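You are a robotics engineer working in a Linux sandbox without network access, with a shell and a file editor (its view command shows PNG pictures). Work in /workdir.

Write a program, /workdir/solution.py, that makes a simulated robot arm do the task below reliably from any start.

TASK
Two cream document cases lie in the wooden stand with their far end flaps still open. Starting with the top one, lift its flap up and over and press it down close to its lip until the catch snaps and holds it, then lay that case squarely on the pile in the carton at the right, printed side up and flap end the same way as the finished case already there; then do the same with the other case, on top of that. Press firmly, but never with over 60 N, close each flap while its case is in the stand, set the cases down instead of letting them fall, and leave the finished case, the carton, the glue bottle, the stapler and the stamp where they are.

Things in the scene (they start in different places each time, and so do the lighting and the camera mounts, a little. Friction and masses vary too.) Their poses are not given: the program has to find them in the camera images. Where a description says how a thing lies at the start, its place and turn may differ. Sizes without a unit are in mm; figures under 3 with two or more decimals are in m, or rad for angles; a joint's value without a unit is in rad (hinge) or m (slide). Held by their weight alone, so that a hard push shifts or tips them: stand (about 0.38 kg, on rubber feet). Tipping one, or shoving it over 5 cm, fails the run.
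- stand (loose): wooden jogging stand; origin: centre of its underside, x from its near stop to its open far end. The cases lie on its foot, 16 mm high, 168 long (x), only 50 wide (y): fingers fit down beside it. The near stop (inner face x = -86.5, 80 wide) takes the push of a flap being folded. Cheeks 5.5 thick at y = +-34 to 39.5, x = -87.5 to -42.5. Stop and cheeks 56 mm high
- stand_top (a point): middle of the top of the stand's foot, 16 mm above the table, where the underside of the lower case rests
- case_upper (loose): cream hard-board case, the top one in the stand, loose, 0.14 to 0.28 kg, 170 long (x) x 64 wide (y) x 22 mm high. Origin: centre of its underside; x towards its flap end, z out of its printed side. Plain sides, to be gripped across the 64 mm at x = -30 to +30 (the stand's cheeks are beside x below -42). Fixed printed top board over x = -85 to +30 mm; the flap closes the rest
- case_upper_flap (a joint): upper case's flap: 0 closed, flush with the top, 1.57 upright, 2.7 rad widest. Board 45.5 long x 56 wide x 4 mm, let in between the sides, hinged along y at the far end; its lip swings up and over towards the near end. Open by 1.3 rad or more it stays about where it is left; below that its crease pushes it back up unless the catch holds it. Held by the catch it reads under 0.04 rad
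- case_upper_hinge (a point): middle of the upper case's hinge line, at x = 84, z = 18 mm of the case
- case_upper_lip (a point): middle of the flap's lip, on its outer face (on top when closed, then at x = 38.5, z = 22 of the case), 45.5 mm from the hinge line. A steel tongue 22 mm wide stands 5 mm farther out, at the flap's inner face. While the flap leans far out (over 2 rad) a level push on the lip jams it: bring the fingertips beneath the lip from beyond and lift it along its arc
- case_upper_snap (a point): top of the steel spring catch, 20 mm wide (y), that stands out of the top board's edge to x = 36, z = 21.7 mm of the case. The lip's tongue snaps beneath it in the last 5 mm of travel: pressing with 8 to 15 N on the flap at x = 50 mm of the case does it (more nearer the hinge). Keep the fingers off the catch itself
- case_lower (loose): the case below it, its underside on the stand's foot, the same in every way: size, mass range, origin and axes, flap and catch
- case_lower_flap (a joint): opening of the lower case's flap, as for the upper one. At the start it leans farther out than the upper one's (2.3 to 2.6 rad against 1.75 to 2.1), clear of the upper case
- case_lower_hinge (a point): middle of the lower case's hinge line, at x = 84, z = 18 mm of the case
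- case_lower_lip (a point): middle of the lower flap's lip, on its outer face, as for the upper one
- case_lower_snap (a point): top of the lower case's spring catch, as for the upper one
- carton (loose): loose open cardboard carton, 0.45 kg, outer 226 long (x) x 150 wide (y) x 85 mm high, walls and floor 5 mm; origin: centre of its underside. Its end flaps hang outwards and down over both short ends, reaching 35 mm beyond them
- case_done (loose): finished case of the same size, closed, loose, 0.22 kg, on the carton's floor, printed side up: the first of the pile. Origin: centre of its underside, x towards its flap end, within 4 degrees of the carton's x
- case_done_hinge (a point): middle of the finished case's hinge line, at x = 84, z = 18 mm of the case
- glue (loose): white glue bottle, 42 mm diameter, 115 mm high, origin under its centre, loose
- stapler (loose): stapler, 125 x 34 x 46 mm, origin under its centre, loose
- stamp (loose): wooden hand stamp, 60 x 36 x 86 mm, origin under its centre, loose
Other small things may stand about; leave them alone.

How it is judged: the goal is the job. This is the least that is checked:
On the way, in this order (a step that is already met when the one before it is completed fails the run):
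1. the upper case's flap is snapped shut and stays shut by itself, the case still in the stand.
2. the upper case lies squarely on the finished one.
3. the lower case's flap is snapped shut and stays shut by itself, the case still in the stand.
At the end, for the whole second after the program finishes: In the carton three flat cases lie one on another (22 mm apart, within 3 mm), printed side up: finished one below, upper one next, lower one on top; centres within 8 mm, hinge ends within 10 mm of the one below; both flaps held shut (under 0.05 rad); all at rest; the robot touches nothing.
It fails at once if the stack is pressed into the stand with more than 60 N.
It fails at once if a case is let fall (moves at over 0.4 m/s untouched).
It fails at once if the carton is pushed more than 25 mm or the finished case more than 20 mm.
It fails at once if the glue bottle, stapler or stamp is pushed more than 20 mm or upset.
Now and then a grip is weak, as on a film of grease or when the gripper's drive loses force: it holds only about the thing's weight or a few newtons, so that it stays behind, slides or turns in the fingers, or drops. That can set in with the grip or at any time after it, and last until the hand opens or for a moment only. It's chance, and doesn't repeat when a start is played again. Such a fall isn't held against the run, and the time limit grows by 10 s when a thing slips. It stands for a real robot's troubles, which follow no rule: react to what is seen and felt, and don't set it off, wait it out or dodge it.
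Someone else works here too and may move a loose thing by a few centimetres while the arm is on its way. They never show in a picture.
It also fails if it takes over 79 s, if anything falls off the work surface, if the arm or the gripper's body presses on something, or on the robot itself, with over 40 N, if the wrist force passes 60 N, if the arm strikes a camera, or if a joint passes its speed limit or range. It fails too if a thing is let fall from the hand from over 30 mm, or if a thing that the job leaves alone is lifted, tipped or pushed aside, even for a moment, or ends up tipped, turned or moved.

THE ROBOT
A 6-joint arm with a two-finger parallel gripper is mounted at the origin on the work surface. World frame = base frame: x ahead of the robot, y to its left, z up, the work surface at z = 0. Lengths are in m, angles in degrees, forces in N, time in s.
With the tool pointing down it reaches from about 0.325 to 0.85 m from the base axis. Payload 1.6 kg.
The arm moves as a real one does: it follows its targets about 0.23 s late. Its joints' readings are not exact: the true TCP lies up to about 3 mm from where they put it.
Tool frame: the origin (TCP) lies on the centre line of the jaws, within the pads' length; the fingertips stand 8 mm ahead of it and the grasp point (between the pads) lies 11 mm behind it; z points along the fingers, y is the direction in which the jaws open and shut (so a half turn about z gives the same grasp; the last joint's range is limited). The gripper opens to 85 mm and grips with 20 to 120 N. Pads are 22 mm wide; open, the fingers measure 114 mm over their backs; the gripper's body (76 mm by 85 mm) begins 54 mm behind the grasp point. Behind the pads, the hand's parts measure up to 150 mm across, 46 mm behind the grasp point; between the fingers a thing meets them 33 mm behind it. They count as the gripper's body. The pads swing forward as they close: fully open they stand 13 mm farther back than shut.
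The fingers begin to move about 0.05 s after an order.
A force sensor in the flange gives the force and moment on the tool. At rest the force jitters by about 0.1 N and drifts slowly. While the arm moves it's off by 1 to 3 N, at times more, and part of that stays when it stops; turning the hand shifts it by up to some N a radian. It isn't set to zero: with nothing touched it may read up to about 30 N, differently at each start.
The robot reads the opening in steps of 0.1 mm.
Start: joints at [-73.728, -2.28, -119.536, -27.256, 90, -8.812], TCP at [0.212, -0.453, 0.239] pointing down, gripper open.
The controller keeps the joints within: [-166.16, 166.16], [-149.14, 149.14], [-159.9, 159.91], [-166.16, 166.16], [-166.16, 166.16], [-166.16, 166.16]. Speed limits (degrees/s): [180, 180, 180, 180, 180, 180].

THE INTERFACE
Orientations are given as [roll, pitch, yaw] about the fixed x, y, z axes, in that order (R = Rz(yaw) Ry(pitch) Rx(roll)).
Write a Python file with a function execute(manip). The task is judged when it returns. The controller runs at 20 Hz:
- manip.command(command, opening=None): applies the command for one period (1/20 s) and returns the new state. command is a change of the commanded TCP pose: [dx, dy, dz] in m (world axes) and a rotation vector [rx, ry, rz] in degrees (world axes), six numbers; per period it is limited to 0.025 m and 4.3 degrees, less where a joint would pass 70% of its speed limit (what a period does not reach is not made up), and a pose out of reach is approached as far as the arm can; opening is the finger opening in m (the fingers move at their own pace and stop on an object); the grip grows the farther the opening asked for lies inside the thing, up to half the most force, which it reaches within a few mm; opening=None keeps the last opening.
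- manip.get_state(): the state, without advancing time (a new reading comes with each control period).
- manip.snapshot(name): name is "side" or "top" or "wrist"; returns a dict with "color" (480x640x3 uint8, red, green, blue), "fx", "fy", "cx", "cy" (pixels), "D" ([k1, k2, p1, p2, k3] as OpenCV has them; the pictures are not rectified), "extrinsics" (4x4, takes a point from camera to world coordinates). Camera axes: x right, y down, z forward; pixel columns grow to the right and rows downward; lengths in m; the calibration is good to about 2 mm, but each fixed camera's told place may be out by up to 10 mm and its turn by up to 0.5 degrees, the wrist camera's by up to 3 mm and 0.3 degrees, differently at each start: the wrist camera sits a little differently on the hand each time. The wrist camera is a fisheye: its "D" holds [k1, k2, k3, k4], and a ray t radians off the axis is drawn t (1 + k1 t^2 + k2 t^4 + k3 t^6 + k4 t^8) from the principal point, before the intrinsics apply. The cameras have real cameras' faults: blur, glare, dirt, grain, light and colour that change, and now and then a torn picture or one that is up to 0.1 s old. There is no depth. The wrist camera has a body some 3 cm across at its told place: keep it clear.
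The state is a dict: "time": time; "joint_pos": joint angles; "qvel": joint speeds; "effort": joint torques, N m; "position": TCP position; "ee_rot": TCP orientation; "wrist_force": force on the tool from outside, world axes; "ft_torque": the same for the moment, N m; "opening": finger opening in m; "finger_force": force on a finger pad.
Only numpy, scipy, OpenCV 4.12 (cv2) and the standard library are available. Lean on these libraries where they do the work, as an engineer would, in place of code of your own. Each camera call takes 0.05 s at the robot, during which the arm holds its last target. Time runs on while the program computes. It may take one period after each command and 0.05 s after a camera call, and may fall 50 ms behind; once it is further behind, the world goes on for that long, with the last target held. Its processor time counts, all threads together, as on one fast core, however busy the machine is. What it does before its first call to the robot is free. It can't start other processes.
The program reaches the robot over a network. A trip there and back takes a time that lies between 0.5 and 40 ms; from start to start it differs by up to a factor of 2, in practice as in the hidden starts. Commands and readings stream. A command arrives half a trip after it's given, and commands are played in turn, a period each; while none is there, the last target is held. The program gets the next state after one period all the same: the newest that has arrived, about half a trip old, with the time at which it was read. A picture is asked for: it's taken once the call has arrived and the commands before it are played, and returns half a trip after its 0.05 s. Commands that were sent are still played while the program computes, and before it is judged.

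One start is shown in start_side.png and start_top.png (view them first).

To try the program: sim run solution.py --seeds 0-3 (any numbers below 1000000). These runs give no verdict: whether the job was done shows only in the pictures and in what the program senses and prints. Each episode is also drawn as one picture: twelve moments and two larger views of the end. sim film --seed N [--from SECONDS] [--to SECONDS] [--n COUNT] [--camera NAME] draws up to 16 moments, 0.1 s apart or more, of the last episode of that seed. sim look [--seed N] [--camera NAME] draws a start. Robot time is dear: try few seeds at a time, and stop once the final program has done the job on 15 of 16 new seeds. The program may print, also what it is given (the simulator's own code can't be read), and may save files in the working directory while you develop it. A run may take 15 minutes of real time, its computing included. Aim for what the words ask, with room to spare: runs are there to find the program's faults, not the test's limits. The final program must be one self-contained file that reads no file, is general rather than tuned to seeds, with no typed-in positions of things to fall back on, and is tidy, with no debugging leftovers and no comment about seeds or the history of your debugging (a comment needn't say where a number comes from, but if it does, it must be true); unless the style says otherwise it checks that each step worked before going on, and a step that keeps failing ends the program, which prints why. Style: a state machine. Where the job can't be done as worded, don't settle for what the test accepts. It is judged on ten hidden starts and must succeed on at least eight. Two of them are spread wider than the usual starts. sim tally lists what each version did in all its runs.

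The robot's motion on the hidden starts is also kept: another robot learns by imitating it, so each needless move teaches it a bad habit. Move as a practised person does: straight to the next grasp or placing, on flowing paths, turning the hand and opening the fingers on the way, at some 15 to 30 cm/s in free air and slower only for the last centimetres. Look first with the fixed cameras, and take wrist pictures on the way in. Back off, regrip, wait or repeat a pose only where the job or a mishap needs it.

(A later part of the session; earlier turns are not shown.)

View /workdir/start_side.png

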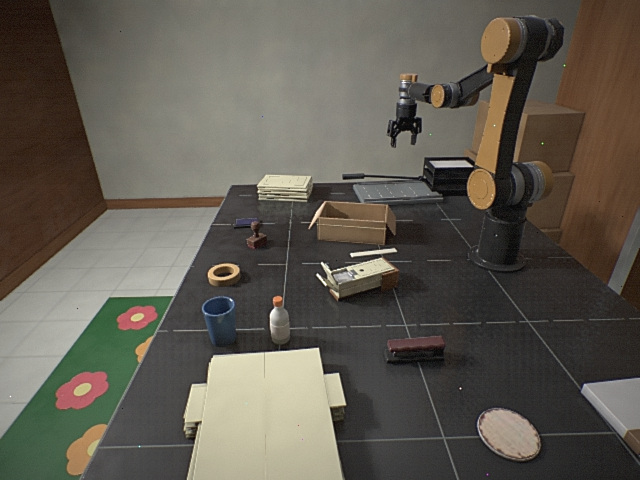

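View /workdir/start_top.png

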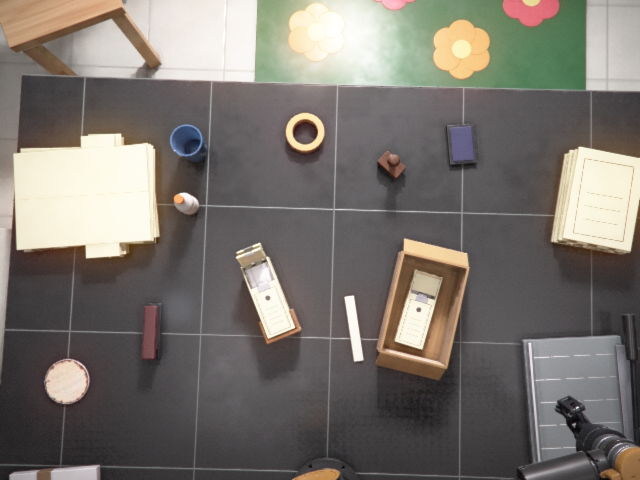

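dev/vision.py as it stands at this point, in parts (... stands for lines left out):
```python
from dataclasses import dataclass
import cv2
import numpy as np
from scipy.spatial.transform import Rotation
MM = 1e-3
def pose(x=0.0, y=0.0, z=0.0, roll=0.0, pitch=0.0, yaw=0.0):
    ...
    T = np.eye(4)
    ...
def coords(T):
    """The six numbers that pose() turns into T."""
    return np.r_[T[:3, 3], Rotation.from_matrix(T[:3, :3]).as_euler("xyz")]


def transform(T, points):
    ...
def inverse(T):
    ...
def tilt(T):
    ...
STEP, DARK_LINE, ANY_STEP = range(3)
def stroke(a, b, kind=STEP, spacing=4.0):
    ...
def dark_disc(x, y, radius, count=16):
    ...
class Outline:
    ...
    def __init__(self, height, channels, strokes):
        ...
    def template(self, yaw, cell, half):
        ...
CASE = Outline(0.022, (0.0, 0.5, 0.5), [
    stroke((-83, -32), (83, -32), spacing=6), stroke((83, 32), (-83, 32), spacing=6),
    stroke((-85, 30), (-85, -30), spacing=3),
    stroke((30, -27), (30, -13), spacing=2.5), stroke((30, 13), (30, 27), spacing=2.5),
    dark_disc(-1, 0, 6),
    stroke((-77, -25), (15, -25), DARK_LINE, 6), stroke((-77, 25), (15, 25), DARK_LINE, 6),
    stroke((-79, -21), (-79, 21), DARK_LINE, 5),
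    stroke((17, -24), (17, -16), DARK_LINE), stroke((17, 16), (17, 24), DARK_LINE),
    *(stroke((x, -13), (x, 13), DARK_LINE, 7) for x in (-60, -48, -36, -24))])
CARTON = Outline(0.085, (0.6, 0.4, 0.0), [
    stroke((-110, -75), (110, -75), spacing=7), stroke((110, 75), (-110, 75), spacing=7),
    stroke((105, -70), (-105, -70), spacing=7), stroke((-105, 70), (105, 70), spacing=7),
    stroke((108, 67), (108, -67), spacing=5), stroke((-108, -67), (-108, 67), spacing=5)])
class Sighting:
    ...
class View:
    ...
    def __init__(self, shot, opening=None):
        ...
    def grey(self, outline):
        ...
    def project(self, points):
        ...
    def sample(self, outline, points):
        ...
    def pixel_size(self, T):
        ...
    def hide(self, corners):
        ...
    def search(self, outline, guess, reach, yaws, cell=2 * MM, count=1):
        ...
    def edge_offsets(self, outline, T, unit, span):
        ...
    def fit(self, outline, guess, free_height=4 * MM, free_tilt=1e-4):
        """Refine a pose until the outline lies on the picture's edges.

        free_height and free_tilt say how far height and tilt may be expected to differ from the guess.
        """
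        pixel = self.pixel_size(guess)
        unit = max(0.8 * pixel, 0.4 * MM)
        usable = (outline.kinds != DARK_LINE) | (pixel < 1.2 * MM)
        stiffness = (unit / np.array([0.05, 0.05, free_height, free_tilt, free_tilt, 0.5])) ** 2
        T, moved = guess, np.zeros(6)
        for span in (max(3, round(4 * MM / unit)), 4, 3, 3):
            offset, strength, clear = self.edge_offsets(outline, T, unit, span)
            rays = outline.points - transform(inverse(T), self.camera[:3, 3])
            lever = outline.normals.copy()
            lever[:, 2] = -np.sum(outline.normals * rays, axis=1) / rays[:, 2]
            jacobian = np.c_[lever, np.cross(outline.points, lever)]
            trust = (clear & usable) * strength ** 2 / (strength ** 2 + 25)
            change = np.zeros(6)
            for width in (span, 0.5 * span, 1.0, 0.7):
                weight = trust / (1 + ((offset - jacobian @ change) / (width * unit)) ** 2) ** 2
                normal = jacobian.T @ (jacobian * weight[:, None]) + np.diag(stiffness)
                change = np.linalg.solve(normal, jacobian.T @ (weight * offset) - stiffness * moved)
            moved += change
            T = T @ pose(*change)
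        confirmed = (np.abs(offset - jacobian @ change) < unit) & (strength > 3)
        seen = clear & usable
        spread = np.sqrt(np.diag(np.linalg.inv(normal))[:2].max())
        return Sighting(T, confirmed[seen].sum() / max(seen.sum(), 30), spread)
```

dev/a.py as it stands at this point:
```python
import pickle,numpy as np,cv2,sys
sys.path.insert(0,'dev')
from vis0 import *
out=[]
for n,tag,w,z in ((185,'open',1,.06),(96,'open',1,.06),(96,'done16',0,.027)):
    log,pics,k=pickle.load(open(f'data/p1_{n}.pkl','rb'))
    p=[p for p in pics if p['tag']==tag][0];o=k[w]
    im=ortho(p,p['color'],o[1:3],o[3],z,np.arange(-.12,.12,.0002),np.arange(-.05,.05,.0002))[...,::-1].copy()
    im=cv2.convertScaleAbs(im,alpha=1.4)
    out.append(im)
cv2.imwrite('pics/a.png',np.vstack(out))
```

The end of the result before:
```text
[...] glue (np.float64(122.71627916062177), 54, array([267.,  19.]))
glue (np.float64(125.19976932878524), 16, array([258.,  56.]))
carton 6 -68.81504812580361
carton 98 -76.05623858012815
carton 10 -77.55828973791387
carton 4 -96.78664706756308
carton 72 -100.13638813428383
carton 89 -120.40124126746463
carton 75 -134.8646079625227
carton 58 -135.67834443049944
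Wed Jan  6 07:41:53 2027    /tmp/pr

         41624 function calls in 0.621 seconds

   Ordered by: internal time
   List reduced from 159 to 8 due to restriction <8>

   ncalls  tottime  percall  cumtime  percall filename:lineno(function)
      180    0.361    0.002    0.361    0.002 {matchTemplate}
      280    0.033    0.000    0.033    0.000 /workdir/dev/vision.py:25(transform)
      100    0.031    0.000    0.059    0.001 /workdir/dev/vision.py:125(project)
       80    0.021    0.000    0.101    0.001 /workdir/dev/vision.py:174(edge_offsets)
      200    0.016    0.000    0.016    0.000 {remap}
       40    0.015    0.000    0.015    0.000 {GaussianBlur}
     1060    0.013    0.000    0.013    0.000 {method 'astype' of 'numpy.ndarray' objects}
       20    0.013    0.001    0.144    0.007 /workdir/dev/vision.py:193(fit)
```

```bash
cd /workdir; cat > solution.py <<'E'
"""Snap the flaps of two document cases shut and pile the cases in the carton.

The overhead camera finds the things; wrist pictures taken on the way refine and follow them.
Job is the state machine. Lengths are in m, angles in rad, forces in N.

The "hand" frame is the tool frame turned over: origin at the TCP, z up, x towards the wrist
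camera. A hand that holds a case squarely has the same axes as the case.
"""
from collections import Counter, deque
from dataclasses import dataclass
from enum import Enum, auto

import cv2
import numpy as np
from scipy.spatial.transform import Rotation

MM = 1e-3
PERIOD = 0.05

# The robot
START_TCP = (0.212, -0.453, 0.239)      # what the controller is holding at the start
TIP_SHUT = 8 * MM                       # fingertips below the TCP, shut
TIP_GRIPPING = 1.5 * MM                 # the same with a case between the pads
PAD_HALF_WIDTH = 11 * MM
KNUCKLE_HALF_SPAN = 64.5 * MM           # with a case between the pads
KNUCKLE_HEIGHT = 44 * MM                # their underside above the fingertips
WIDE_OPEN, PEEK_OPEN, GRIP_OPEN = 85 * MM, 55 * MM, 56 * MM

# The things
CASE_HALF_LENGTH, CASE_WIDTH, CASE_HEIGHT = 85 * MM, 64 * MM, 22 * MM
HINGE_X, HINGE_Z, FLAP_THICKNESS = 84 * MM, 18 * MM, 4 * MM
STAND_TOP = 16 * MM
CARTON_FLOOR, CARTON_RIM = 5 * MM, 85 * MM

# The work
FOLD_RADIUS = 36 * MM                   # where the fingertip bears on the flap, from the hinge
PRESS_FORCE = 22.0
TOUCH_FORCE = 5.0
BUMP_FORCE = 15.0
DEEP_GRIP, SHALLOW_GRIP = 17 * MM, 10 * MM
CARRY_HEIGHT = 110 * MM                 # underside of a carried case
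SQUARE_WITHIN = 4.5 * MM
MAX_TRIES = 4

# Path of the fingertips' inner edge from beyond and below the lip up to the upright flap,
# (x, z) in mm of the case. The lower flap leans farther out, so its lip is met lower down.
LIFT_UPPER_FLAP = [(119, 46), (109, 50), (98, 53)]
LIFT_LOWER_FLAP = [(135, 22), (127, 30), (121, 39), (114, 46), (106, 51), (97, 53.5)]


# --------------------------------------------------------------------------- poses

def pose(x=0.0, y=0.0, z=0.0, roll=0.0, pitch=0.0, yaw=0.0):
    """4x4 transform from a position and fixed-axis angles."""
    T = np.eye(4)
    T[:3, :3] = Rotation.from_euler("xyz", [roll, pitch, yaw]).as_matrix()
    T[:3, 3] = x, y, z
    return T


def coords(T):
    """The six numbers that pose() turns into T."""
    return np.r_[T[:3, 3], Rotation.from_matrix(T[:3, :3]).as_euler("xyz")]


def transform(T, points):
    return np.asarray(points) @ T[:3, :3].T + T[:3, 3]


def relative(A, B):
    """Pose B in the frame of pose A."""
    return np.linalg.solve(A, B)


def at_height(T, z):
    T = T.copy()
    T[2, 3] = z
    return T


def level(T):
    x, y, z, _, _, yaw = coords(T)
    return pose(x, y, z, yaw=yaw)


def tilt(T):
    return float(np.arccos(np.clip(T[2, 2], -1, 1)))


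def end_gap(A, B):
    """Largest sideways distance between the ends of two cases at these poses."""
    ends = [(CASE_HALF_LENGTH, 0, 0), (-CASE_HALF_LENGTH, 0, 0)]
    return np.linalg.norm((transform(A, ends) - transform(B, ends))[:, :2], axis=1).max()


def fan(half_angle, step):
    """Angles from -half_angle to +half_angle, given in degrees."""
    return np.radians(np.arange(-half_angle, half_angle + 1, step))


# --------------------------------------------------------------------------- vision

SIDE, STEP, LINE = range(3)     # a face's outer edge, a step in brightness, a thin dark line


def stroke(a, b, kind, spacing):
    """Samples (x, y, normal x, normal y, kind) from a to b, in mm. Edges are brighter on their left."""
    a, b = np.array(a, float), np.array(b, float)
    length = np.linalg.norm(b - a)
    count = max(2, round(length / spacing))
    points = a + np.outer((np.arange(count) + 0.5) / count, b - a)
    left = np.array([a[1] - b[1], b[0] - a[0]]) / length
    return np.c_[points * MM, np.tile(np.r_[left, kind], (count, 1))]


def dark_disc(x, y, radius, count):
    turn = np.arange(count) * 2 * np.pi / count
    out = np.c_[np.cos(turn), np.sin(turn)]
    return np.c_[([x, y] + radius * out) * MM, out, np.full(count, STEP)]


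class Outline:
    """The edges and lines in a thing's top face, and the mix of colours that shows them best."""

    def __init__(self, height, channels, strokes):
        rows = np.vstack(strokes)
        self.height = height
        self.channels = channels
        self.points = np.c_[rows[:, :2], np.full(len(rows), height)]
        self.normals = np.c_[rows[:, 2:4], np.zeros(len(rows))]
        self.kinds = rows[:, 4].astype(int)
        self.radius = np.linalg.norm(rows[:, :2], axis=1).max()

    def template(self, yaw, cell, half):
        """Expected gradient when turned by yaw, with a third layer that charges for each edge in view."""
        edges = self.kinds != LINE
        turn = np.array([[np.cos(yaw), np.sin(yaw)], [-np.sin(yaw), np.cos(yaw)]])
        at = np.rint(self.points[edges, :2] @ turn / cell).astype(int) + half
        layers = np.c_[self.normals[edges, :2] @ turn, np.full(edges.sum(), -0.35)]
        image = np.zeros((2 * half + 1, 2 * half + 1, 3), np.float32)
        np.add.at(image, (at[:, 1], at[:, 0]), layers / edges.sum())
        return image


CASE_STROKES = [
    stroke((-83, -32), (83, -32), SIDE, 7), stroke((83, 32), (-83, 32), SIDE, 7),
    stroke((-85, 30), (-85, -30), SIDE, 3),
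    stroke((30, -27), (30, -13), STEP, 2), stroke((30, 13), (30, 27), STEP, 2),
    dark_disc(-1, 0, 6, 20),
    stroke((-77, -25), (15, -25), LINE, 6), stroke((-77, 25), (15, 25), LINE, 6),
    stroke((-79, -21), (-79, 21), LINE, 5),
    stroke((17, -24), (17, -16), LINE, 3), stroke((17, 16), (17, 24), LINE, 3),
    *(stroke((x, -13), (x, 13), LINE, 7) for x in (-60, -48, -36, -24))]
FLAP_STROKES = [
    stroke((38.5, 27), (38.5, 13), STEP, 3), stroke((38.5, -13), (38.5, -27), STEP, 3),
    stroke((84.5, -30), (84.5, 30), SIDE, 6)]
CASE = Outline(CASE_HEIGHT, (0.0, 0.5, 0.5), CASE_STROKES)
SHUT_CASE = Outline(CASE_HEIGHT, (0.0, 0.5, 0.5), CASE_STROKES + FLAP_STROKES)
CARTON = Outline(CARTON_RIM, (0.6, 0.4, 0.0), [
    stroke((-110, -75), (110, -75), SIDE, 7), stroke((110, 75), (-110, 75), SIDE, 7),
    stroke((105, -70), (-105, -70), STEP, 7), stroke((-105, 70), (105, 70), STEP, 7),
    stroke((108, 67), (108, -67), STEP, 4), stroke((-108, -67), (-108, 67), STEP, 12)])


@dataclass
class Sighting:
    pose: np.ndarray
    support: float      # share of the visible outline that the picture confirms
    spread: float       # uncertainty of the position, in multiples of one edge's uncertainty

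    @property
    def good(self):
        return self.support > 0.55 and self.spread < 0.8


class View:
    """One picture with its calibration."""

    def __init__(self, shot, opening=None):
        self.shot = shot
        self.camera = np.array(shot["extrinsics"], float)
        self.greys = {}
        self.clear = np.zeros(shot["color"].shape[:2], np.uint8)
        self.clear[3:-3, 3:-3] = 1
        if opening is not None:     # wrist camera: blank out the fingers and the palm
            centre, gap = round(shot["cx"]), max(0, round(1300 * opening) - 4)
            self.clear[305:, :centre - gap] = self.clear[305:, centre + gap:] = 0
            self.clear[430:] = 0

    def grey(self, channels):
        if channels not in self.greys:
            mixed = cv2.transform(self.shot["color"].astype(np.float32), np.float32([channels]))
            self.greys[channels] = cv2.GaussianBlur(mixed, (0, 0), 0.7)
        return self.greys[channels]

    def project(self, T, points):
        """Pixels of a 2-D array of points that are given in the frame T."""
        shot = self.shot
        x, y, z = cv2.split(cv2.transform(np.float32(points), relative(self.camera, T)[:3]))
        z = np.maximum(z, 1e-3)
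        x, y = x / z, y / z
        r2 = x * x + y * y
        k = [float(value) for value in shot["D"]]
        if len(k) == 4:
            r = np.sqrt(r2) + 1e-9
            t = np.arctan(r)
            t2 = t * t
            gain = t * (1 + t2 * (k[0] + t2 * (k[1] + t2 * (k[2] + t2 * k[3])))) / r
        else:
            gain = 1 + r2 * (k[0] + r2 * (k[1] + r2 * k[4]))
        return np.float32(np.dstack([shot["fx"] * gain * x + shot["cx"], shot["fy"] * gain * y + shot["cy"]]))

    def sample(self, outline, T, points):
        """Brightness at those points, and whether each is in clear view."""
        pixels = self.project(T, points)
        grey = cv2.remap(self.grey(outline.channels), pixels, None, cv2.INTER_LINEAR, borderMode=cv2.BORDER_REPLICATE)
        return grey, cv2.remap(self.clear, pixels, None, cv2.INTER_NEAREST) > 0

    def hide_case(self, T):
        """Blank out a case at this pose."""
        x, y, z = np.meshgrid(np.linspace(-88, 88, 9), [-35, 35], [0, 22])
        pixels = self.project(T, np.c_[x.ravel(), y.ravel(), z.ravel()][None] * MM)
        cv2.fillConvexPoly(self.clear, cv2.convexHull(pixels[0].astype(np.int32)), 0)

    def search(self, outline, guess, reach, yaws, cell=2.5 * MM, count=1):
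        """The best (score, pose) matches in the guess's plane, within reach and turned by one of yaws."""
        half, margin = int(outline.radius / cell) + 1, int(reach / cell)
        axis = np.arange(-half - margin, half + margin + 1) * cell
        x, y = np.meshgrid(axis, axis)
        image, clear = self.sample(outline, guess, np.dstack([x, y, np.full_like(x, outline.height)]))
        image = cv2.GaussianBlur(image, (0, 0), 0.8)
        dx, dy = cv2.Sobel(image, -1, 1, 0) / 8, cv2.Sobel(image, -1, 0, 1) / 8
        gain = clear / (np.hypot(dx, dy) + 4)
        layers = np.float32(np.dstack([dx * gain, dy * gain, clear]))
        scores = np.array([cv2.matchTemplate(layers, outline.template(yaw, cell, half), cv2.TM_CCORR) for yaw in yaws])
        best, turn = scores.max(0), scores.argmax(0)
        found = []
        for _ in range(count):
            _, score, _, (i, j) = cv2.minMaxLoc(best)
            found.append((score, guess @ pose((i - margin) * cell, (j - margin) * cell, yaw=yaws[turn[j, i]])))
            cv2.circle(best, (i, j), int(0.03 / cell), -1, -1)
        return found

    def edge_offsets(self, outline, T, unit, span):
        """For each outline sample: how far its edge lies along the normal, its contrast, its visibility."""
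        offsets = np.arange(-span - 2, span + 3) * unit
        tangents = outline.normals[:, [1, 0, 2]] * [-1, 1, 0]
        grid = (outline.points[:, None, None] + outline.normals[:, None, None] * offsets[:, None, None]
                + tangents[:, None, None] * np.array([[-1.2], [0], [1.2]]) * MM)
        values, clear = self.sample(outline, T, grid.reshape(len(grid), -1, 3))
        profile = np.sort(values.reshape(len(grid), -1, 3), axis=2)[..., 1]
        rise = profile[:, 3:-1] - profile[:, 1:-3]
        dip = np.minimum(profile[:, 4:], profile[:, :-4]) - profile[:, 2:-2]
        response = np.where(outline.kinds[:, None] == LINE, dip, rise)
        nearness = 1 - 0.4 * np.linspace(-1, 1, response.shape[1]) ** 2
        peak = (response * nearness)[:, 1:-1].argmax(1) + 1
        before, top, after = (response[np.arange(len(grid)), peak + i] for i in (-1, 0, 1))
        shift = np.clip(0.5 * (after - before) / np.maximum(2 * top - before - after, 1e-3), -1, 1)
        return (peak + shift - span) * unit, np.maximum(top, 0), clear.all(1)

    def fit(self, outline, guess, free_height=2 * MM, free_tilt=1e-4):
        """Refine a pose until the outline lies on the picture's edges.

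        free_height and free_tilt say how far height and tilt may be expected to differ from the guess.
        """
        pixel = np.linalg.norm(guess[:3, 3] - self.camera[:3, 3]) / self.shot["fx"]
        unit = max(0.8 * pixel, 0.5 * MM)
        stiffness = (unit / np.array([0.05, 0.05, free_height, free_tilt, free_tilt, 0.5])) ** 2
        T, moved = guess, np.zeros(6)
        for span in (max(3, round(4 * MM / unit)), 4, 3, 3):
            offset, contrast, seen = self.edge_offsets(outline, T, unit, span)
            rays = outline.points - relative(T, self.camera)[:3, 3]
            slant = -np.sum(outline.normals * rays, axis=1) / rays[:, 2]
            # Where the side face below an edge shows, its lower edge would be mistaken for the upper.
            seen &= (outline.kinds != SIDE) | (slant * outline.height < 1.5 * unit)
            seen &= (outline.kinds != LINE) | (pixel < 1.2 * MM)
            lever = np.c_[outline.normals[:, :2], slant]
            jacobian = np.c_[lever, np.cross(outline.points, lever)]
            trust = seen * contrast ** 2 / (contrast ** 2 + 25)
            change = np.zeros(6)
            for width in (span, 0.5 * span, 1.0, 0.7):
                weight = trust / (1 + ((offset - jacobian @ change) / (width * unit)) ** 2) ** 2
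                normal = jacobian.T @ (jacobian * weight[:, None]) + np.diag(stiffness)
                change = np.linalg.solve(normal, jacobian.T @ (weight * offset) - stiffness * moved)
            moved += change
            T = T @ pose(*change)
        confirmed = (np.abs(offset - jacobian @ change) < unit) & (contrast > 3)
        # Glare washes out the print before the edges, so lines count only where they are found.
        counted = seen & ((outline.kinds != LINE) | confirmed)
        spread = np.sqrt(np.diag(np.linalg.inv(normal[:2, :2])).max())
        return Sighting(T, confirmed[counted].sum() / max(counted.sum(), 50), spread)

    def locate(self, outline, guess, reach=50 * MM, turn=16):
        """Sighting of a thing that lies level near the guess."""
        return self.fit(outline, self.search(outline, guess, reach, fan(turn, 4))[0][1])

    def locate_askew(self, guess, rolls, pitches, rises, reach, yaws):
        """Sighting of a shut case that may be tilted or lie higher or lower than the guess."""
        trials = [self.search(SHUT_CASE, guess @ pose(z=rise, roll=roll, pitch=pitch), reach, yaws)[0]
                  for roll in rolls for pitch in pitches for rise in rises]
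        trials.sort(key=lambda trial: -trial[0])
        fits = [self.fit(SHUT_CASE, T, 10 * MM, 0.2) for _, T in trials[:4]]
        return self.fit(SHUT_CASE, max(fits, key=lambda fit: fit.support / max(fit.spread, 0.3)).pose, 10 * MM, 0.2)

    def flap_is_shut(self, case):
        """A shut flap shows as a bright board just beyond the dark slot in front of the catch."""
        x, y = np.meshgrid([27, 28, 33.5, 35, 41, 42.5], np.r_[-26:-15, 16:27])
        grey, _ = self.sample(CASE, case, np.dstack([x * MM, y * MM, np.full_like(x, CASE_HEIGHT)]))
        board, slot, flap = (np.median(grey[:, i:i + 2]) for i in (0, 2, 4))
        return flap - slot > max(0.3 * (board - slot), 5)


class Track:
    """Running estimate of where a thing lies. It starts afresh when the thing has been moved."""

    def __init__(self, guess):
        self.pose = guess
        self.weight = 0.0
        self.doubted = None

    def add(self, T, weight=1.0, lag=np.zeros(3)):
        """Take in a sighting; lag is the error it would have if the picture were an old one."""
        if self.weight and end_gap(T, self.pose) > 6 * MM:
            jump = (T - self.pose)[:3, 3]
            share = np.clip(jump @ lag / max(lag @ lag, 1e-9), 0, 1)
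            repeated = self.doubted is not None and end_gap(T, self.doubted) < 6 * MM
            if np.linalg.norm(jump - share * lag) < 4 * MM and not repeated:
                self.doubted = T
                return
            self.weight = 0.0
        self.doubted = None
        self.weight = 0.7 * self.weight + weight
        self.pose = self.pose @ pose(*coords(relative(self.pose, T)) * weight / self.weight)


# --------------------------------------------------------------------------- motion

class Move:
    """A timed path of the hand through waypoints (pose, speed on the way there, corner radius).

    Its end can be re-aimed while it is under way; the hand then eases over to the shifted path.
    """
    LEVER = np.array([1, 1, 1, 0.25, 0.25, 0.25])       # counts turning as distance
    ACCELERATION = 0.7

    def __init__(self, arm, waypoints, end_speed=0.0):
        speed = np.linalg.norm(arm.velocity * self.LEVER)
        marks = [(arm.target, speed, 0.0)]
        if speed > 0.03:        # flow on from the motion under way
            run = speed / self.ACCELERATION * 0.7
            marks.append((arm.target + arm.velocity * run, speed, speed * run))
        marks += [(coords(T), limit, radius) for T, limit, radius in waypoints]
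        self.path, limits = self.round_corners(marks)
        self.times = self.schedule(limits, speed, end_speed)
        self.clock, self.rate = 0.0, 1.0
        self.shift, self.wanted_shift = np.zeros(6), np.zeros(6)

    def round_corners(self, marks):
        """Closely spaced path points and the speed allowed at each."""
        points = np.array([mark[0] for mark in marks])
        legs = np.diff(points, axis=0)
        lengths = np.maximum(np.linalg.norm(legs * self.LEVER, axis=1), 1e-9)
        path, limits = [points[0]], [marks[1][1]]
        for i in range(1, len(points) - 1):
            radius = marks[i][2]
            enter = points[i] - legs[i - 1] * min(radius / lengths[i - 1], 1.0 if i == 1 else 0.5)
            leave = points[i] + legs[i] * min(radius / lengths[i], 1.0 if i == len(legs) - 1 else 0.5)
            for t in np.linspace(0, 1, 25):
                path.append((1 - t) ** 2 * enter + 2 * t * (1 - t) * points[i] + t ** 2 * leave)
                limits.append((1 - t) * marks[i][1] + t * marks[i + 1][1])
        path, limits = np.array(path + [points[-1]]), limits + [marks[-1][1]]
        along = np.r_[0, np.cumsum(np.linalg.norm(np.diff(path, axis=0) * self.LEVER, axis=1) + 1e-9)]
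        even = np.linspace(0, along[-1], max(5, int(along[-1] / (1.5 * MM))))
        return np.column_stack([np.interp(even, along, column) for column in path.T]), np.interp(even, along, limits)

    def schedule(self, limits, start_speed, end_speed):
        """Time at each path point, within the speed limits and the acceleration."""
        steps = np.diff(self.path, axis=0) * self.LEVER
        ds = max(np.linalg.norm(steps, axis=1).mean(), 1e-7)
        bend = np.r_[0, np.linalg.norm(np.diff(steps, axis=0), axis=1) / ds ** 2, 0]
        speed = np.minimum(limits, np.sqrt(1.5 * self.ACCELERATION / (bend + 1e-6)))
        speed[0], speed[-1] = start_speed, end_speed
        reach = 2 * self.ACCELERATION * ds * np.arange(len(speed))
        squared = np.minimum(np.minimum.accumulate(speed ** 2 - reach) + reach,
                             np.minimum.accumulate((speed ** 2 + reach)[::-1])[::-1] - reach)
        speed = np.sqrt(np.maximum(squared, 1e-8))
        return np.r_[0, np.cumsum(2 * ds / (speed[1:] + speed[:-1]))]

    def aim(self, end):
        self.wanted_shift = coords(end) - self.path[-1]

    @property
    def off_course(self):
        return np.linalg.norm((self.wanted_shift - self.shift) * self.LEVER)

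    @property
    def done(self):
        return self.clock >= self.times[-1] and self.off_course < 0.5 * MM

    def advance(self, periods, wait=False):
        """The next hand target. Progress pauses while told to wait or while far off the re-aimed path."""
        self.rate += np.clip((0.0 if wait or self.off_course > 12 * MM else 1.0) - self.rate, -0.34, 0.25)
        self.clock += self.rate * periods * PERIOD
        self.shift = self.shift + (self.wanted_shift - self.shift) * min(0.35, 6 * MM / (self.off_course + 1e-9))
        return np.array([np.interp(self.clock, self.times, column) for column in self.path.T]) + self.shift


class Bump(Exception):
    """The hand met something where there should have been free air."""


class Arm:
    """The robot, commanded in hand coordinates (x, y, z, roll, pitch, yaw)."""
    TURN_OVER = pose(roll=np.pi)
    PICTURE_PERIODS = 1.6       # how long the target stands still for a picture

    def __init__(self, manip):
        self.manip = manip
        self.state = manip.get_state()
        self.target = np.r_[START_TCP, 0, 0, coords(self.hand)[5]]
        self.velocity = np.zeros(6)
        self.states = deque([self.state], maxlen=12)
        self.last_picture = -np.inf
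        self.catch_up = 0.0

    @property
    def hand(self):
        return pose(*self.state["position"], *np.radians(self.state["ee_rot"])) @ self.TURN_OVER

    @property
    def opening(self):
        return self.state["opening"]

    @property
    def hand_velocity(self):
        old = self.states[max(-3, -len(self.states))]
        return (self.state["position"] - old["position"]) / max(self.state["time"] - old["time"], PERIOD)

    def resting_force(self):
        """The force sensor's recent reading, which serves as its zero while nothing is touched."""
        return np.median([state["wrist_force"] for state in self.states], axis=0)

    def picture_due(self, interval=0.3):
        return self.state["time"] - self.last_picture > interval

    def command(self, target, opening=None, periods=1.0):
        """One control period towards target, in a step that the controller will not cut short."""
        change = target - self.target
        change /= max(1.0, np.linalg.norm(change[:3]) / (22 * MM), np.linalg.norm(change[3:]) / np.radians(4))
        turn = Rotation.from_euler("xyz", (self.target + change)[3:]) * Rotation.from_euler("xyz", self.target[3:]).inv()
        self.state = self.manip.command(np.r_[change[:3], turn.as_rotvec(degrees=True)], opening)
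        self.states.append(self.state)
        self.target = self.target + change
        self.velocity = change / (periods * PERIOD)

    def advance(self, move, opening=None, wait=False, lead=0.0):
        """One period along a move; backs off and raises Bump on an unexpected force."""
        periods, self.catch_up = 1 + lead + self.catch_up, lead
        self.command(move.advance(periods, wait), opening, periods)
        push = self.state["wrist_force"] - self.resting_force()
        if np.linalg.norm(push) > BUMP_FORCE:
            away = coords(self.hand) + np.r_[5 * MM * push / np.linalg.norm(push), 0, 0, 0]
            for _ in range(8):
                self.command(away)
            raise Bump

    def run(self, waypoints, opening=None):
        move = Move(self, waypoints)
        while not move.done:
            self.advance(move, opening)
        self.velocity = np.zeros(6)

    def settle(self, opening=None):
        """Hold the target until the hand has come to rest."""
        for _ in range(20):
            self.command(self.target, opening)
            if np.linalg.norm(self.hand_velocity) < 0.008:
                return

    def look(self, move=None):
        """A wrist picture. In a move, the steps before and after it make up for the pause."""
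        if move is not None:
            self.advance(move, wait=move.rate < 0.3, lead=self.PICTURE_PERIODS / 2)
        shot = self.manip.snapshot("wrist")
        self.last_picture = self.state["time"]
        return View(shot, min(self.opening, self.manip.get_state()["opening"]))

    def push_down(self, force, lead, lowest, zero):
        """Sink until the wrist feels force; false if the TCP reaches the height lowest first.

        The arm yields like a spring, so keeping the target only lead below the hand bounds the force.
        """
        for _ in range(80):
            height = self.state["position"][2]
            stalled = abs(self.hand_velocity[2]) < 0.002
            if self.state["wrist_force"][2] - zero[2] > force:
                return True
            if height < lowest:
                break
            target = self.target.copy()
            target[2] = min(target[2] - (0.2 * MM if stalled else 0), height - lead)
            self.command(target)
        return False

    def set_fingers(self, opening, target):
        """Move the fingers until they arrive or stop on something, easing the hand to target meanwhile."""
        for tick in range(30):
            before = self.opening
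            self.command(self.target + 0.5 * (target - self.target), opening)
            if abs(self.opening - opening) < 0.7 * MM or (tick > 3 and abs(self.opening - before) < 0.15 * MM):
                break
        self.velocity = np.zeros(6)


# --------------------------------------------------------------------------- the job

class State(Enum):
    SURVEY = auto()
    REACH_FLAP = auto()
    FOLD_FLAP = auto()
    PRESS_FLAP = auto()
    REACH_CASE = auto()
    GRIP = auto()
    CARRY = auto()
    SET_DOWN = auto()
    RELEASE = auto()
    INSPECT = auto()
    FIND_CASE = auto()
    DONE = auto()
    FAILED = auto()


class Job:
    """The state machine: each state is a method of the same name that returns the next state."""

    def __init__(self, manip):
        self.manip = manip
        self.arm = Arm(manip)
        self.placed = 0             # cases laid on the pile so far
        self.flap_shut = False      # confirmed for the case being worked on
        self.case = None            # Track of that case
        self.stand = None           # where the cases lie in the stand
        self.carton = None          # Track of the carton
        self.pile = None            # Track of the pile's top case, in the carton's frame
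        self.grip_pose = None       # hand pose for gripping the case
        self.in_hand = None         # the held case in the hand's frame
        self.tries = Counter()

    def run(self):
        state = State.SURVEY
        while state not in (State.DONE, State.FAILED):
            try:
                state = getattr(self, state.name.lower())()
            except Bump:
                state = self.after_bump(state)
        if state is State.DONE:
            print("Done: both cases are shut and lie squarely on the pile.")

    def retry(self, trouble, state):
        """Go on with state, unless this trouble keeps coming back."""
        self.tries[trouble] += 1
        if self.tries[trouble] >= MAX_TRIES:
            return self.give_up(f"{trouble}, {MAX_TRIES} times")
        print(f"{self.arm.state['time']:.1f} s: {trouble}; trying again")
        return state

    def give_up(self, reason):
        print(f"Stopped at the {('upper', 'lower')[self.placed]} case: {reason}.")
        return State.FAILED

    def after_bump(self, state):
        if state in (State.CARRY, State.SET_DOWN):
            return self.retry("the carried case met something", State.CARRY)
        return self.retry("the hand met something", State.FIND_CASE if self.flap_shut else State.REACH_FLAP)

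    # ----- what is known about the scene

    @property
    def pile_top(self):
        """Pose of the pile's top case."""
        return at_height(self.carton.pose @ self.pile.pose, CARTON_FLOOR + self.placed * CASE_HEIGHT)

    @property
    def place(self):
        """Where the case being worked on belongs."""
        return self.pile_top @ pose(z=CASE_HEIGHT)

    @property
    def height_in_stand(self):
        return STAND_TOP + (1 - self.placed) * CASE_HEIGHT

    @property
    def holding(self):
        return abs(self.arm.opening - CASE_WIDTH) < 4 * MM

    def hand_over(self, T, sideways):
        """Whether the wrist camera has a fair view of a thing at T."""
        x, y, _ = relative(T, self.arm.hand)[:3, 3]
        return -0.13 < x < 0.09 and abs(y) < sideways

    def note(self, track, sighting, view):
        """Add a wrist sighting to a track; those taken slowly and from straight above count most."""
        if sighting.good:
            lag = 0.11 * self.arm.hand_velocity
            sideways = relative(sighting.pose, view.camera)[1, 3]
            track.add(sighting.pose, 1 / (1 + (sideways / 0.06) ** 2 + lag @ lag / 0.015 ** 2), lag)
        return sighting.good

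    def watch_carton(self, view, with_pile):
        carton = view.locate(CARTON, at_height(self.carton.pose, 0))
        if self.note(self.carton, carton, view) and with_pile:
            guess = at_height(carton.pose @ self.pile.pose, self.pile_top[2, 3])
            top = view.locate(SHUT_CASE, guess, 25 * MM, 4)
            if top.good:
                sideways = relative(top.pose, view.camera)[1, 3]
                self.pile.add(relative(carton.pose, top.pose), 1 / (1 + (sideways / 0.05) ** 2))
        return carton.good

    def knuckle_room(self, case):
        """Room (left, right) between the carton's walls and the knuckles of a hand gripping at case."""
        along = np.linspace(-1, 1, 60)
        walls = [np.c_[0.113 * along, np.full(60, y)] for y in (-0.075, -0.07, 0.07, 0.075)]
        walls += [np.c_[np.full(60, x), 0.075 * along] for x in (-0.113, -0.108, 0.108, 0.113)]
        walls = np.c_[np.vstack(walls), np.full(480, CARTON_RIM)]
        x, y, z = transform(relative(case, self.carton.pose), walls).T
        y = y[(np.abs(x) < 18 * MM) & (z > CASE_HEIGHT - DEEP_GRIP + KNUCKLE_HEIGHT)]
        return np.array([y[y > 0].min(initial=1), -y[y < 0].max(initial=-1)]) - KNUCKLE_HALF_SPAN

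    def straddle(self, case):
        """Opening and sideways shift of the hand that clear both the case and the carton's walls."""
        left, right = np.clip(self.knuckle_room(case) - 2 * MM, 1.5 * MM, 7 * MM)
        return CASE_WIDTH + left + right, (left - right) / 2

    def fingertip_at(self, x, z):
        """Hand pose that puts the inner edge of the shut fingertips at (x, z) of the case."""
        return self.case.pose @ pose(x + PAD_HALF_WIDTH, 0, z + TIP_SHUT)

    def lifting_path(self):
        points = LIFT_LOWER_FLAP if self.placed else LIFT_UPPER_FLAP
        return [self.fingertip_at(x * MM, z * MM) for x, z in points]

    # ----- states

    def survey(self):
        """Find the carton, the finished case and the stand's top case from overhead."""
        view = View(self.manip.snapshot("top"))
        yaws = fan(75, 5)
        _, guess = view.search(CARTON, pose(0.55, -0.2), 0.3, yaws, 5 * MM)[0]
        carton = view.fit(CARTON, guess, 1e-4).pose
        score, done = view.search(SHUT_CASE, carton @ pose(z=CARTON_FLOOR), 35 * MM, fan(8, 2))[0]
        matches = view.search(CASE, pose(0.55, 0.1, self.height_in_stand), 0.32, yaws, 5 * MM, count=3)
        matches = [match for match in matches if np.linalg.norm((match[1] - carton)[:2, 3]) > 0.1]
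        if score < 0.2 or not matches or matches[0][0] < 0.2:
            return self.retry("the overhead picture does not show the carton and the stand", State.SURVEY)
        self.carton = Track(carton)
        self.pile = Track(relative(carton, view.fit(SHUT_CASE, done, 1e-4).pose))
        self.case = Track(view.locate(CASE, matches[0][1], 10 * MM, 4).pose)
        return State.REACH_FLAP

    def reach_flap(self):
        """Sweep in over the case, looking at it, and bring the shut fingertips down beyond the lip."""
        arm = self.arm
        self.case = Track(at_height(self.case.pose, self.height_in_stand))
        start = self.lifting_path()[0]
        over = at_height(self.case.pose, 0.17)
        waypoints = [(over @ pose(x=0.02), 0.25, 0.12), (at_height(start, 0.15), 0.2, 0.045), (start, 0.14, 0)]
        if arm.target[2] < 0.12:
            waypoints.insert(0, (at_height(pose(*arm.target), 0.16), 0.15, 0.03))
        move, sightings, misses = Move(arm, waypoints), 0, 0
        while not move.done:
            beyond = relative(self.case.pose, pose(*arm.target))[0, 3] > 0.05
            unsure = beyond and (sightings < 2 or self.case.doubted is not None)
            descending = beyond and not unsure and arm.target[2] < 0.145
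            if not descending and self.hand_over(self.case.pose, 0.12) and arm.picture_due(0.25):
                view = arm.look(move)
                seen = self.note(self.case, view.locate(CASE, at_height(self.case.pose, self.height_in_stand)), view)
                sightings, misses = sightings + seen, misses + (not seen)
                move.aim(self.lifting_path()[0])
                if misses > 6:
                    return self.retry("the case in the stand cannot be made out", State.REACH_FLAP)
            elif not self.placed and not descending and self.hand_over(self.carton.pose, 0.1) and arm.picture_due(0.2):
                self.watch_carton(arm.look(move), with_pile=True)
            arm.advance(move, 0.0 if descending else PEEK_OPEN, wait=unsure)
        self.stand = self.case.pose
        return State.FOLD_FLAP

    def fold_flap(self):
        """Lift the lip along its arc and lay the flap over until the tongue nears the catch."""
        path = self.lifting_path()[1:]
        for angle in np.linspace(np.pi / 2, 0.17, 7):
            path.append(self.fingertip_at(HINGE_X - FOLD_RADIUS * np.cos(angle) + FLAP_THICKNESS * np.sin(angle),
                                          HINGE_Z + FOLD_RADIUS * np.sin(angle) + FLAP_THICKNESS * np.cos(angle)))
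        self.arm.velocity = np.zeros(6)
        self.arm.run([(T, 0.08, 0.01) for T in path], 0.0)
        return State.PRESS_FLAP

    def press_flap(self):
        """Press near the lip, harder than the catch needs, and check that the flap went all the way."""
        arm = self.arm
        flush = self.height_in_stand + CASE_HEIGHT + TIP_SHUT
        felt = arm.push_down(PRESS_FORCE, 2.4 * MM, flush - 7 * MM, arm.resting_force())
        height = arm.state["position"][2]
        arm.command(np.r_[arm.target[:2], height, arm.target[3:]])
        arm.velocity = np.zeros(6)
        if not felt or height > flush + 6 * MM:
            return self.retry("the flap did not go down flush", State.REACH_FLAP)
        self.case.pose = at_height(self.case.pose, height - TIP_SHUT - CASE_HEIGHT)
        return State.REACH_CASE

    def plan_grip(self):
        """Set the grip pose; return the opening and the hand pose from which to close on it."""
        case = self.case.pose
        # Where the pile lies close to a wall, a higher grip keeps the knuckles out of the carton.
        depth = DEEP_GRIP if min(*self.knuckle_room(self.place), *self.knuckle_room(case)) > 3 * MM else SHALLOW_GRIP
        self.grip_pose = case @ pose(z=CASE_HEIGHT - depth + TIP_GRIPPING)
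        opening, shift = self.straddle(case)
        return opening, self.grip_pose @ pose(y=shift)

    def reach_case(self):
        """Open the fingers over the case's middle, see that its flap stays shut, and go down around it."""
        arm = self.arm
        opening, around = self.plan_grip()
        hover = CASE_HEIGHT + 20 * MM - relative(self.case.pose, around)[2, 3]
        waypoints = [(around @ pose(z=hover), 0.15, 0.012), (around, 0.07, 0)]
        if not self.flap_shut:
            waypoints.insert(0, (pose(*arm.target) @ pose(z=14 * MM), 0.1, 0.012))
        move, looks = Move(arm, waypoints), 0
        while not move.done:
            near = np.linalg.norm(arm.target[:3] - around[:3, 3]) < hover + 8 * MM
            if not self.flap_shut and arm.opening > PEEK_OPEN and arm.picture_due(0.15):
                view = arm.look(move)
                sighting, looks = view.locate(CASE, self.case.pose, 15 * MM, 4), looks + 1
                if sighting.good and view.flap_is_shut(sighting.pose):
                    self.flap_shut = True
                    height = self.case.pose[2, 3]
                    self.note(self.case, sighting, view)
                    self.case.pose = self.stand = at_height(self.case.pose, height)
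                    opening, around = self.plan_grip()
                    move.aim(around)
                elif looks > 2:
                    return self.retry("the flap did not stay shut", State.REACH_FLAP)
            arm.advance(move, opening, wait=near and not (self.flap_shut and arm.opening > opening - 12 * MM))
        while np.linalg.norm((arm.hand - around)[:3, 3]) > 6 * MM and np.linalg.norm(arm.hand_velocity) > 0.005:
            arm.advance(move)
        return State.GRIP

    def grip(self):
        self.arm.set_fingers(GRIP_OPEN, coords(self.grip_pose))
        if not self.holding:
            return self.retry("the fingers did not close on the case", State.FIND_CASE)
        self.in_hand = relative(self.grip_pose, self.case.pose)
        return State.CARRY

    def watch_held_case(self, view):
        """Update the case's pose in the hand; false if the picture does not show it there."""
        hand = view.camera @ self.camera_to_hand
        sighting = view.fit(SHUT_CASE, hand @ self.in_hand, 4 * MM, 0.03)
        if not (sighting.good and sighting.support > 0.75):
            sighting = view.locate_askew(hand @ self.in_hand, [0], fan(24, 8), [0, -8 * MM], 15 * MM, [0])
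        if sighting.good:
            self.in_hand = relative(hand, sighting.pose)
            view.hide_case(sighting.pose)
        return sighting.good

    def hand_for(self, case):
        """Hand pose that puts the held case at this pose."""
        return case @ np.linalg.inv(self.in_hand)

    def above_place(self):
        """Pose of the held case just before it touches the pile."""
        left, right = np.clip(self.knuckle_room(self.place) + 2 * MM, -2 * MM, 0)
        return self.place @ pose(y=left - right, z=3.5 * MM)

    def carry(self):
        """Lift the case, take it over and lower it to just above the pile, watching it and the carton."""
        arm = self.arm
        lifted = at_height(level(pose(*arm.target) @ self.in_hand), CARRY_HEIGHT)
        end = self.above_place()
        move = Move(arm, [(self.hand_for(lifted), 0.16, 0.04), (self.hand_for(at_height(end, CARRY_HEIGHT)), 0.24, 0.03),
                          (self.hand_for(end @ pose(z=20 * MM)), 0.12, 0.01), (self.hand_for(end), 0.05, 0)])
        carton_seen, misses = False, 0
        while not move.done:
            if not self.holding:
                return self.retry("the case slipped out of the fingers", State.FIND_CASE)
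            case = arm.hand @ self.in_hand
            distance = np.linalg.norm((case - self.place)[:2, 3])
            aloft = case[2, 3] > 70 * MM
            if aloft and distance < 0.17 and arm.picture_due() or arm.picture_due(0.6):
                view = arm.look(move)
                seen = self.watch_held_case(view)
                if seen and aloft and distance < 0.17:
                    seen = self.watch_carton(view, with_pile=distance > 0.11)
                    carton_seen |= seen and distance < 0.08
                misses = 0 if seen else misses + 1
                if misses > 6:
                    return self.give_up("the held case and the carton cannot be made out")
                if aloft or carton_seen:
                    move.aim(self.hand_for(self.above_place()))
            arriving = np.linalg.norm(arm.target[:2] - self.place[:2, 3]) < 12 * MM
            arm.advance(move, wait=aloft and arriving and (not carton_seen or self.carton.doubted is not None))
        return State.SET_DOWN

    def set_down(self):
        """Lower the case until the pile bears it."""
        arm = self.arm
        expected = self.hand_for(self.place)[2, 3]
        felt = arm.push_down(TOUCH_FORCE, 1.8 * MM, expected - 7 * MM, arm.resting_force())
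        height = arm.state["position"][2]
        arm.command(np.r_[arm.target[:2], height, arm.target[3:]])
        arm.velocity = np.zeros(6)
        if not self.holding:
            return self.retry("the case slipped out of the fingers", State.FIND_CASE)
        if not felt:
            return self.retry("the pile was not felt under the case", State.CARRY)
        return State.RELEASE

    def release(self):
        arm = self.arm
        opening, shift = self.straddle(arm.hand @ self.in_hand)
        arm.set_fingers(opening, coords(pose(*arm.target) @ pose(y=shift)))
        return State.INSPECT

    def inspect(self):
        """Rise out of the carton and see that the case lies flat, shut and square on the pile."""
        arm = self.arm
        last = self.placed == 1
        start = pose(*arm.target)
        move = Move(arm, [(at_height(start, start[2, 3] + 0.02), 0.1, 0.01), (at_height(level(start), 0.15), 0.18, 0)],
                    end_speed=0.0 if last else 0.12)
        while not move.done:
            arm.advance(move, WIDE_OPEN if last and arm.state["position"][2] > 0.08 else None)
        for _ in range(3):
            view = arm.look()
            carton = view.fit(CARTON, view.locate(CARTON, at_height(self.carton.pose, 0)).pose, 10 * MM)
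            self.note(self.carton, carton, view)
            place = carton.pose @ self.pile.pose @ pose(z=CASE_HEIGHT)
            case = view.fit(SHUT_CASE, view.locate(SHUT_CASE, place, 30 * MM, 8).pose, 5 * MM, 0.03)
            flat = abs((case.pose - place)[2, 3]) < 5 * MM and tilt(case.pose) < 0.06
            if carton.good and case.good and flat and end_gap(case.pose, place) < SQUARE_WITHIN:
                if not view.flap_is_shut(case.pose):
                    return self.give_up("its flap has come open in the carton")
                return self.next_case(relative(carton.pose, level(case.pose)))
            arm.settle()
        return self.retry("the case does not lie squarely on the pile", State.FIND_CASE)

    def next_case(self, pile_top):
        if self.placed == 1:
            return State.DONE
        self.placed += 1
        self.pile = Track(pile_top)
        self.pile.add(pile_top)
        self.case = Track(self.stand)
        self.flap_shut = False
        self.tries.clear()
        return State.REACH_FLAP

    def find_case(self):
        return self.give_up("recovery not written")


def execute(manip):
    cv2.setNumThreads(1)
    Job(manip).run()
E
python3 - <<'E'
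import re
s=open('/workdir/solution.py').read()
s=s.replace("        hand = view.camera @ self.camera_to_hand\n","        hand = view.camera @ self.arm.camera_to_hand\n")
s=s.replace("""        self.velocity = np.zeros(6)
        self.states =""","""        self.camera_to_hand = relative(np.array(manip.snapshot("wrist")["extrinsics"]), self.hand)
        self.velocity = np.zeros(6)
        self.states =""")
open('/workdir/solution.py','w').write(s)
E
cat > dev/harness_tail.py <<'E'

# ---- development logging ----
import pickle as _pk, time as _tm, os as _os
_LOG={'steps':[],'pics':[],'ev':[]}
class _M:
    def __init__(s,m): s.m=m;s.job=None;s.st=''
    def get_state(s): return s.m.get_state()
    def command(s,c,o=None):
        c,o=_hook(s,c,o)
        r=s.m.command(c,o);_LOG['steps'].append((s.st,np.array(c),o,dict(r),s.job.arm.target.copy()));return r
    def snapshot(s,n):
        p=s.m.snapshot(n);r=s.m.get_state();_LOG['pics'].append(dict(p,name=n,st=s.st,state=dict(r)));return p
def _hook(m,c,o): return c,o
_f=lambda T:' '.join('%.1f'%v for v in coords(T)*[1e3,1e3,1e3,57.3,57.3,57.3])
_fit=View.fit
def _fit2(self,o,g,*a,**k):
    r=_fit(self,o,g,*a,**k);nm={id(CASE):'case',id(SHUT_CASE):'shut',id(CARTON):'carton'}.get(id(o),'other')
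    _LOG['ev'].append((len(_LOG['pics'])-1,nm,r.pose,r.support,r.spread));return r
View.fit=_fit2
def execute(manip):
    cv2.setNumThreads(1);m=_M(manip);job=Job(m);m.job=job;seq=[]
    for st in State:
        if hasattr(job,st.name.lower()):
            def wrap(fn,name):
                def g():
                    m.st=name;seq.append('%s@%.1f'%(name,job.arm.state['time']));return fn()
                return g
            setattr(job,st.name.lower(),wrap(getattr(job,st.name.lower()),st.name))
    key='%d'%int(_tm.time()*1000%1e9)
    try: job.run()
    except Exception:
        import traceback;print(traceback.format_exc())
    finally:
        print(' '.join(seq));print('log',key)
        _pk.dump(_LOG,open(f'data/r_{key}.pkl','wb'))
E
cat > dev/run.sh <<'E'
#!/bin/bash
cd /workdir; cat solution.py dev/harness_tail.py $2 > dev/logged.py; sim run dev/logged.py --seeds $1
E
chmod +x dev/run.sh
cat > dev/show.py <<'E'
import sys,pickle,numpy as np;sys.path.insert(0,'.')
from solution import *
np.set_printoptions(precision=1,suppress=True,linewidth=200)
L=pickle.load(open(f'data/r_{sys.argv[1]}.pkl','rb'))
f=lambda T:coords(T)*[1e3,1e3,1e3,57.3,57.3,57.3]
if sys.argv[2]=='ev':
    for i,nm,T,su,sp in L['ev']:
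        p=L['pics'][i];print(i,'%.2f'%p['state']['time'],p['st'],nm,f(T),'%.2f %.2f'%(su,sp),'hand',p['state']['position']*1e3)
elif sys.argv[2]=='pics':
    ids=[int(a) for a in sys.argv[3:]] or range(len(L['pics']));ims=[]
    for i in ids:
        p=L['pics'][i];im=p['color'][...,::-1].copy();v=View(p)
        for j,nm,T,su,sp in L['ev']:
            if j==i:
                for q in v.project(T,{'case':CASE,'shut':SHUT_CASE,'carton':CARTON}[nm].points[None])[0]: cv2.circle(im,(int(q[0]+.5),int(q[1]+.5)),1,(0,255,0) if su>.55 and sp<.8 else (0,0,255),-1)
        cv2.putText(im,'%d %s %.1f'%(i,p['st'],p['state']['time']),(5,25),0,.9,(0,255,255),2)
        ims.append(im if len(ids)<=9 else cv2.resize(im,None,fx=.5,fy=.5,interpolation=cv2.INTER_AREA))
    w=3 if len(ids)<=9 else 6
    while len(ims)%w: ims.append(ims[0]*0)
    cv2.imwrite('pics/a.png',np.vstack([np.hstack(ims[k:k+w]) for k in range(0,len(ims),w)]))
else:
    a,b=float(sys.argv[2]),float(sys.argv[3]);f0=None
    for st,c,o,s,t in L['steps']:
        if a<=s['time']<=b:
            if f0 is None:f0=s['wrist_force']
            print('%.2f'%s['time'],st,'cmd',t[:3]*1e3+c[:3]*1e3,'pos',s['position']*1e3,'F',s['wrist_force']-f0,'o %.1f ff %.1f'%(s['opening']*1e3,s['finger_force']))
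E
cat > dev/t4.py <<'E'
import sys,pickle,time;sys.path.insert(0,'.')
from solution import *
cv2.setNumThreads(1)
np.set_printoptions(precision=1,suppress=True,linewidth=200)
f=lambda T:coords(T)[[0,1,2,5]]*[1e3,1e3,1e3,57.3]
class M:
    def __init__(s,p):s.p=p
    def snapshot(s,n):return s.p
for n in (185,96):
    log,pics,k=pickle.load(open(f'data/p1_{n}.pkl','rb'))
    j=Job.__new__(Job);j.manip=M(pics[0]);j.placed=0;t=time.time();print(j.survey(),time.time()-t)
    C,D,U=j.carton.pose,j.pile_top,j.case.pose
    print('top',f(C),f(D),f(U))
    for p in pics[1:]:
        t=time.time();v=View(p,p['s']['opening']);line=p['tag']
        for nm,o,T in (('C',CARTON,C),('D',SHUT_CASE,D),('U',CASE,U)):
            s=v.locate(o,T)
            if s.support>.4: line+=f' | {nm} {s.good} {s.support:.2f} {s.spread:.2f} {f(s.pose)} {v.flap_is_shut(s.pose)}'
        print(line,round(time.time()-t,3))
E
python3 dev/t4.py
```

```text
State.REACH_FLAP 0.40076732635498047
top [ 494.1 -186.8   -0.    24.3] [ 494.1 -193.6    5.    24.3] [455.9 185.8  38.5   1.3]
start 0.128
done16 | C True 0.90 0.17 [ 478.1 -187.9   -0.7   24. ] True | D True 0.82 0.16 [ 478.1 -194.6    5.3   24.1] True 0.12
mv | C True 0.96 0.18 [ 478.3 -187.9   -0.8   24.2] False | D True 0.82 0.15 [ 478.5 -194.4    5.8   24.4] True 0.117
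mv | C True 0.75 0.22 [ 477.8 -188.1   -0.6   24.4] False | D True 0.61 0.26 [ 478.2 -194.9    5.6   25.1] True 0.124
mv | C True 0.78 0.41 [ 477.3 -188.4   -0.    24. ] False | D False 0.51 0.31 [ 477.6 -196.2    4.2   25.3] True | U True 0.70 0.31 [443.  183.2  38.9   1. ] False 0.12
mv | D False 0.46 0.39 [ 476.7 -195.2    5.2   24.5] True | U True 0.80 0.23 [442.3 181.7  40.6   1.1] False 0.12
mv | U True 0.90 0.15 [440.9 181.9  39.2   1.2] False 0.116
up18 | U True 0.91 0.14 [440.2 182.   38.2   0.9] True 0.123
up16x70 0.117
x130 0.123
low | U True 0.85 0.31 [441.4 182.2  37.7   0.9] False 0.123
touch | U True 0.83 0.27 [442.7 182.5  37.7   0.9] True 0.122
open | U True 0.89 0.21 [441.  182.3  38.    0.9] False 0.119
o64 | U True 0.89 0.21 [441.  182.3  38.    0.9] False 0.118
State.REACH_FLAP 0.4007906913757324
top [ 480.8 -316.7   -0.    -8.6] [ 488.9 -317.1    5.   -10.5] [530.7  93.3  38.6 -24.9]
start | C False 0.42 0.41 [ 488.6 -312.1    0.    -9.5] False | D True 1.00 0.18 [ 496.2 -311.1    3.6  -11.3] True 0.12
done16 | C True 0.95 0.17 [ 486.6 -313.6   -1.4   -9.1] False | D True 0.99 0.12 [ 494.2 -313.9    4.9  -11.1] True 0.124
mv | C True 0.94 0.18 [ 486.5 -313.6   -1.4   -8.9] False | D True 0.97 0.13 [ 494.1 -313.8    4.8  -10.8] True 0.118
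mv | C True 0.80 0.24 [ 486.1 -313.9   -1.8   -8.6] False | D True 0.89 0.19 [ 493.5 -314.1    4.   -10.5] True 0.122
mv | C True 0.92 0.26 [ 485.6 -312.9   -0.    -8.4] False | D True 0.90 0.21 [ 493.1 -313.8    4.6  -10.4] True | U True 0.70 0.33 [538.7  92.   39.3 -25.2] False 0.125
mv | U True 0.78 0.27 [538.1  92.8  40.4 -25.1] False 0.119
mv | U True 0.97 0.15 [536.9  93.9  38.7 -25.1] False 0.116
up18 | U True 0.99 0.14 [536.5  94.2  38.  -25.4] False 0.111
up16x70 | U True 0.66 0.28 [538.7  93.5  38.6 -25.3] False 0.125
x130 0.115
low | U True 1.00 0.25 [537.1  94.4  37.8 -25.4] False 0.121
touch | U True 1.00 0.26 [538.2  94.5  37.5 -25.5] False 0.12
open | U True 0.91 0.14 [537.4  94.4  37.7 -25.3] False 0.122
o64 | U True 0.91 0.14 [537.4  94.4  37.7 -25.3] False 0.118
```

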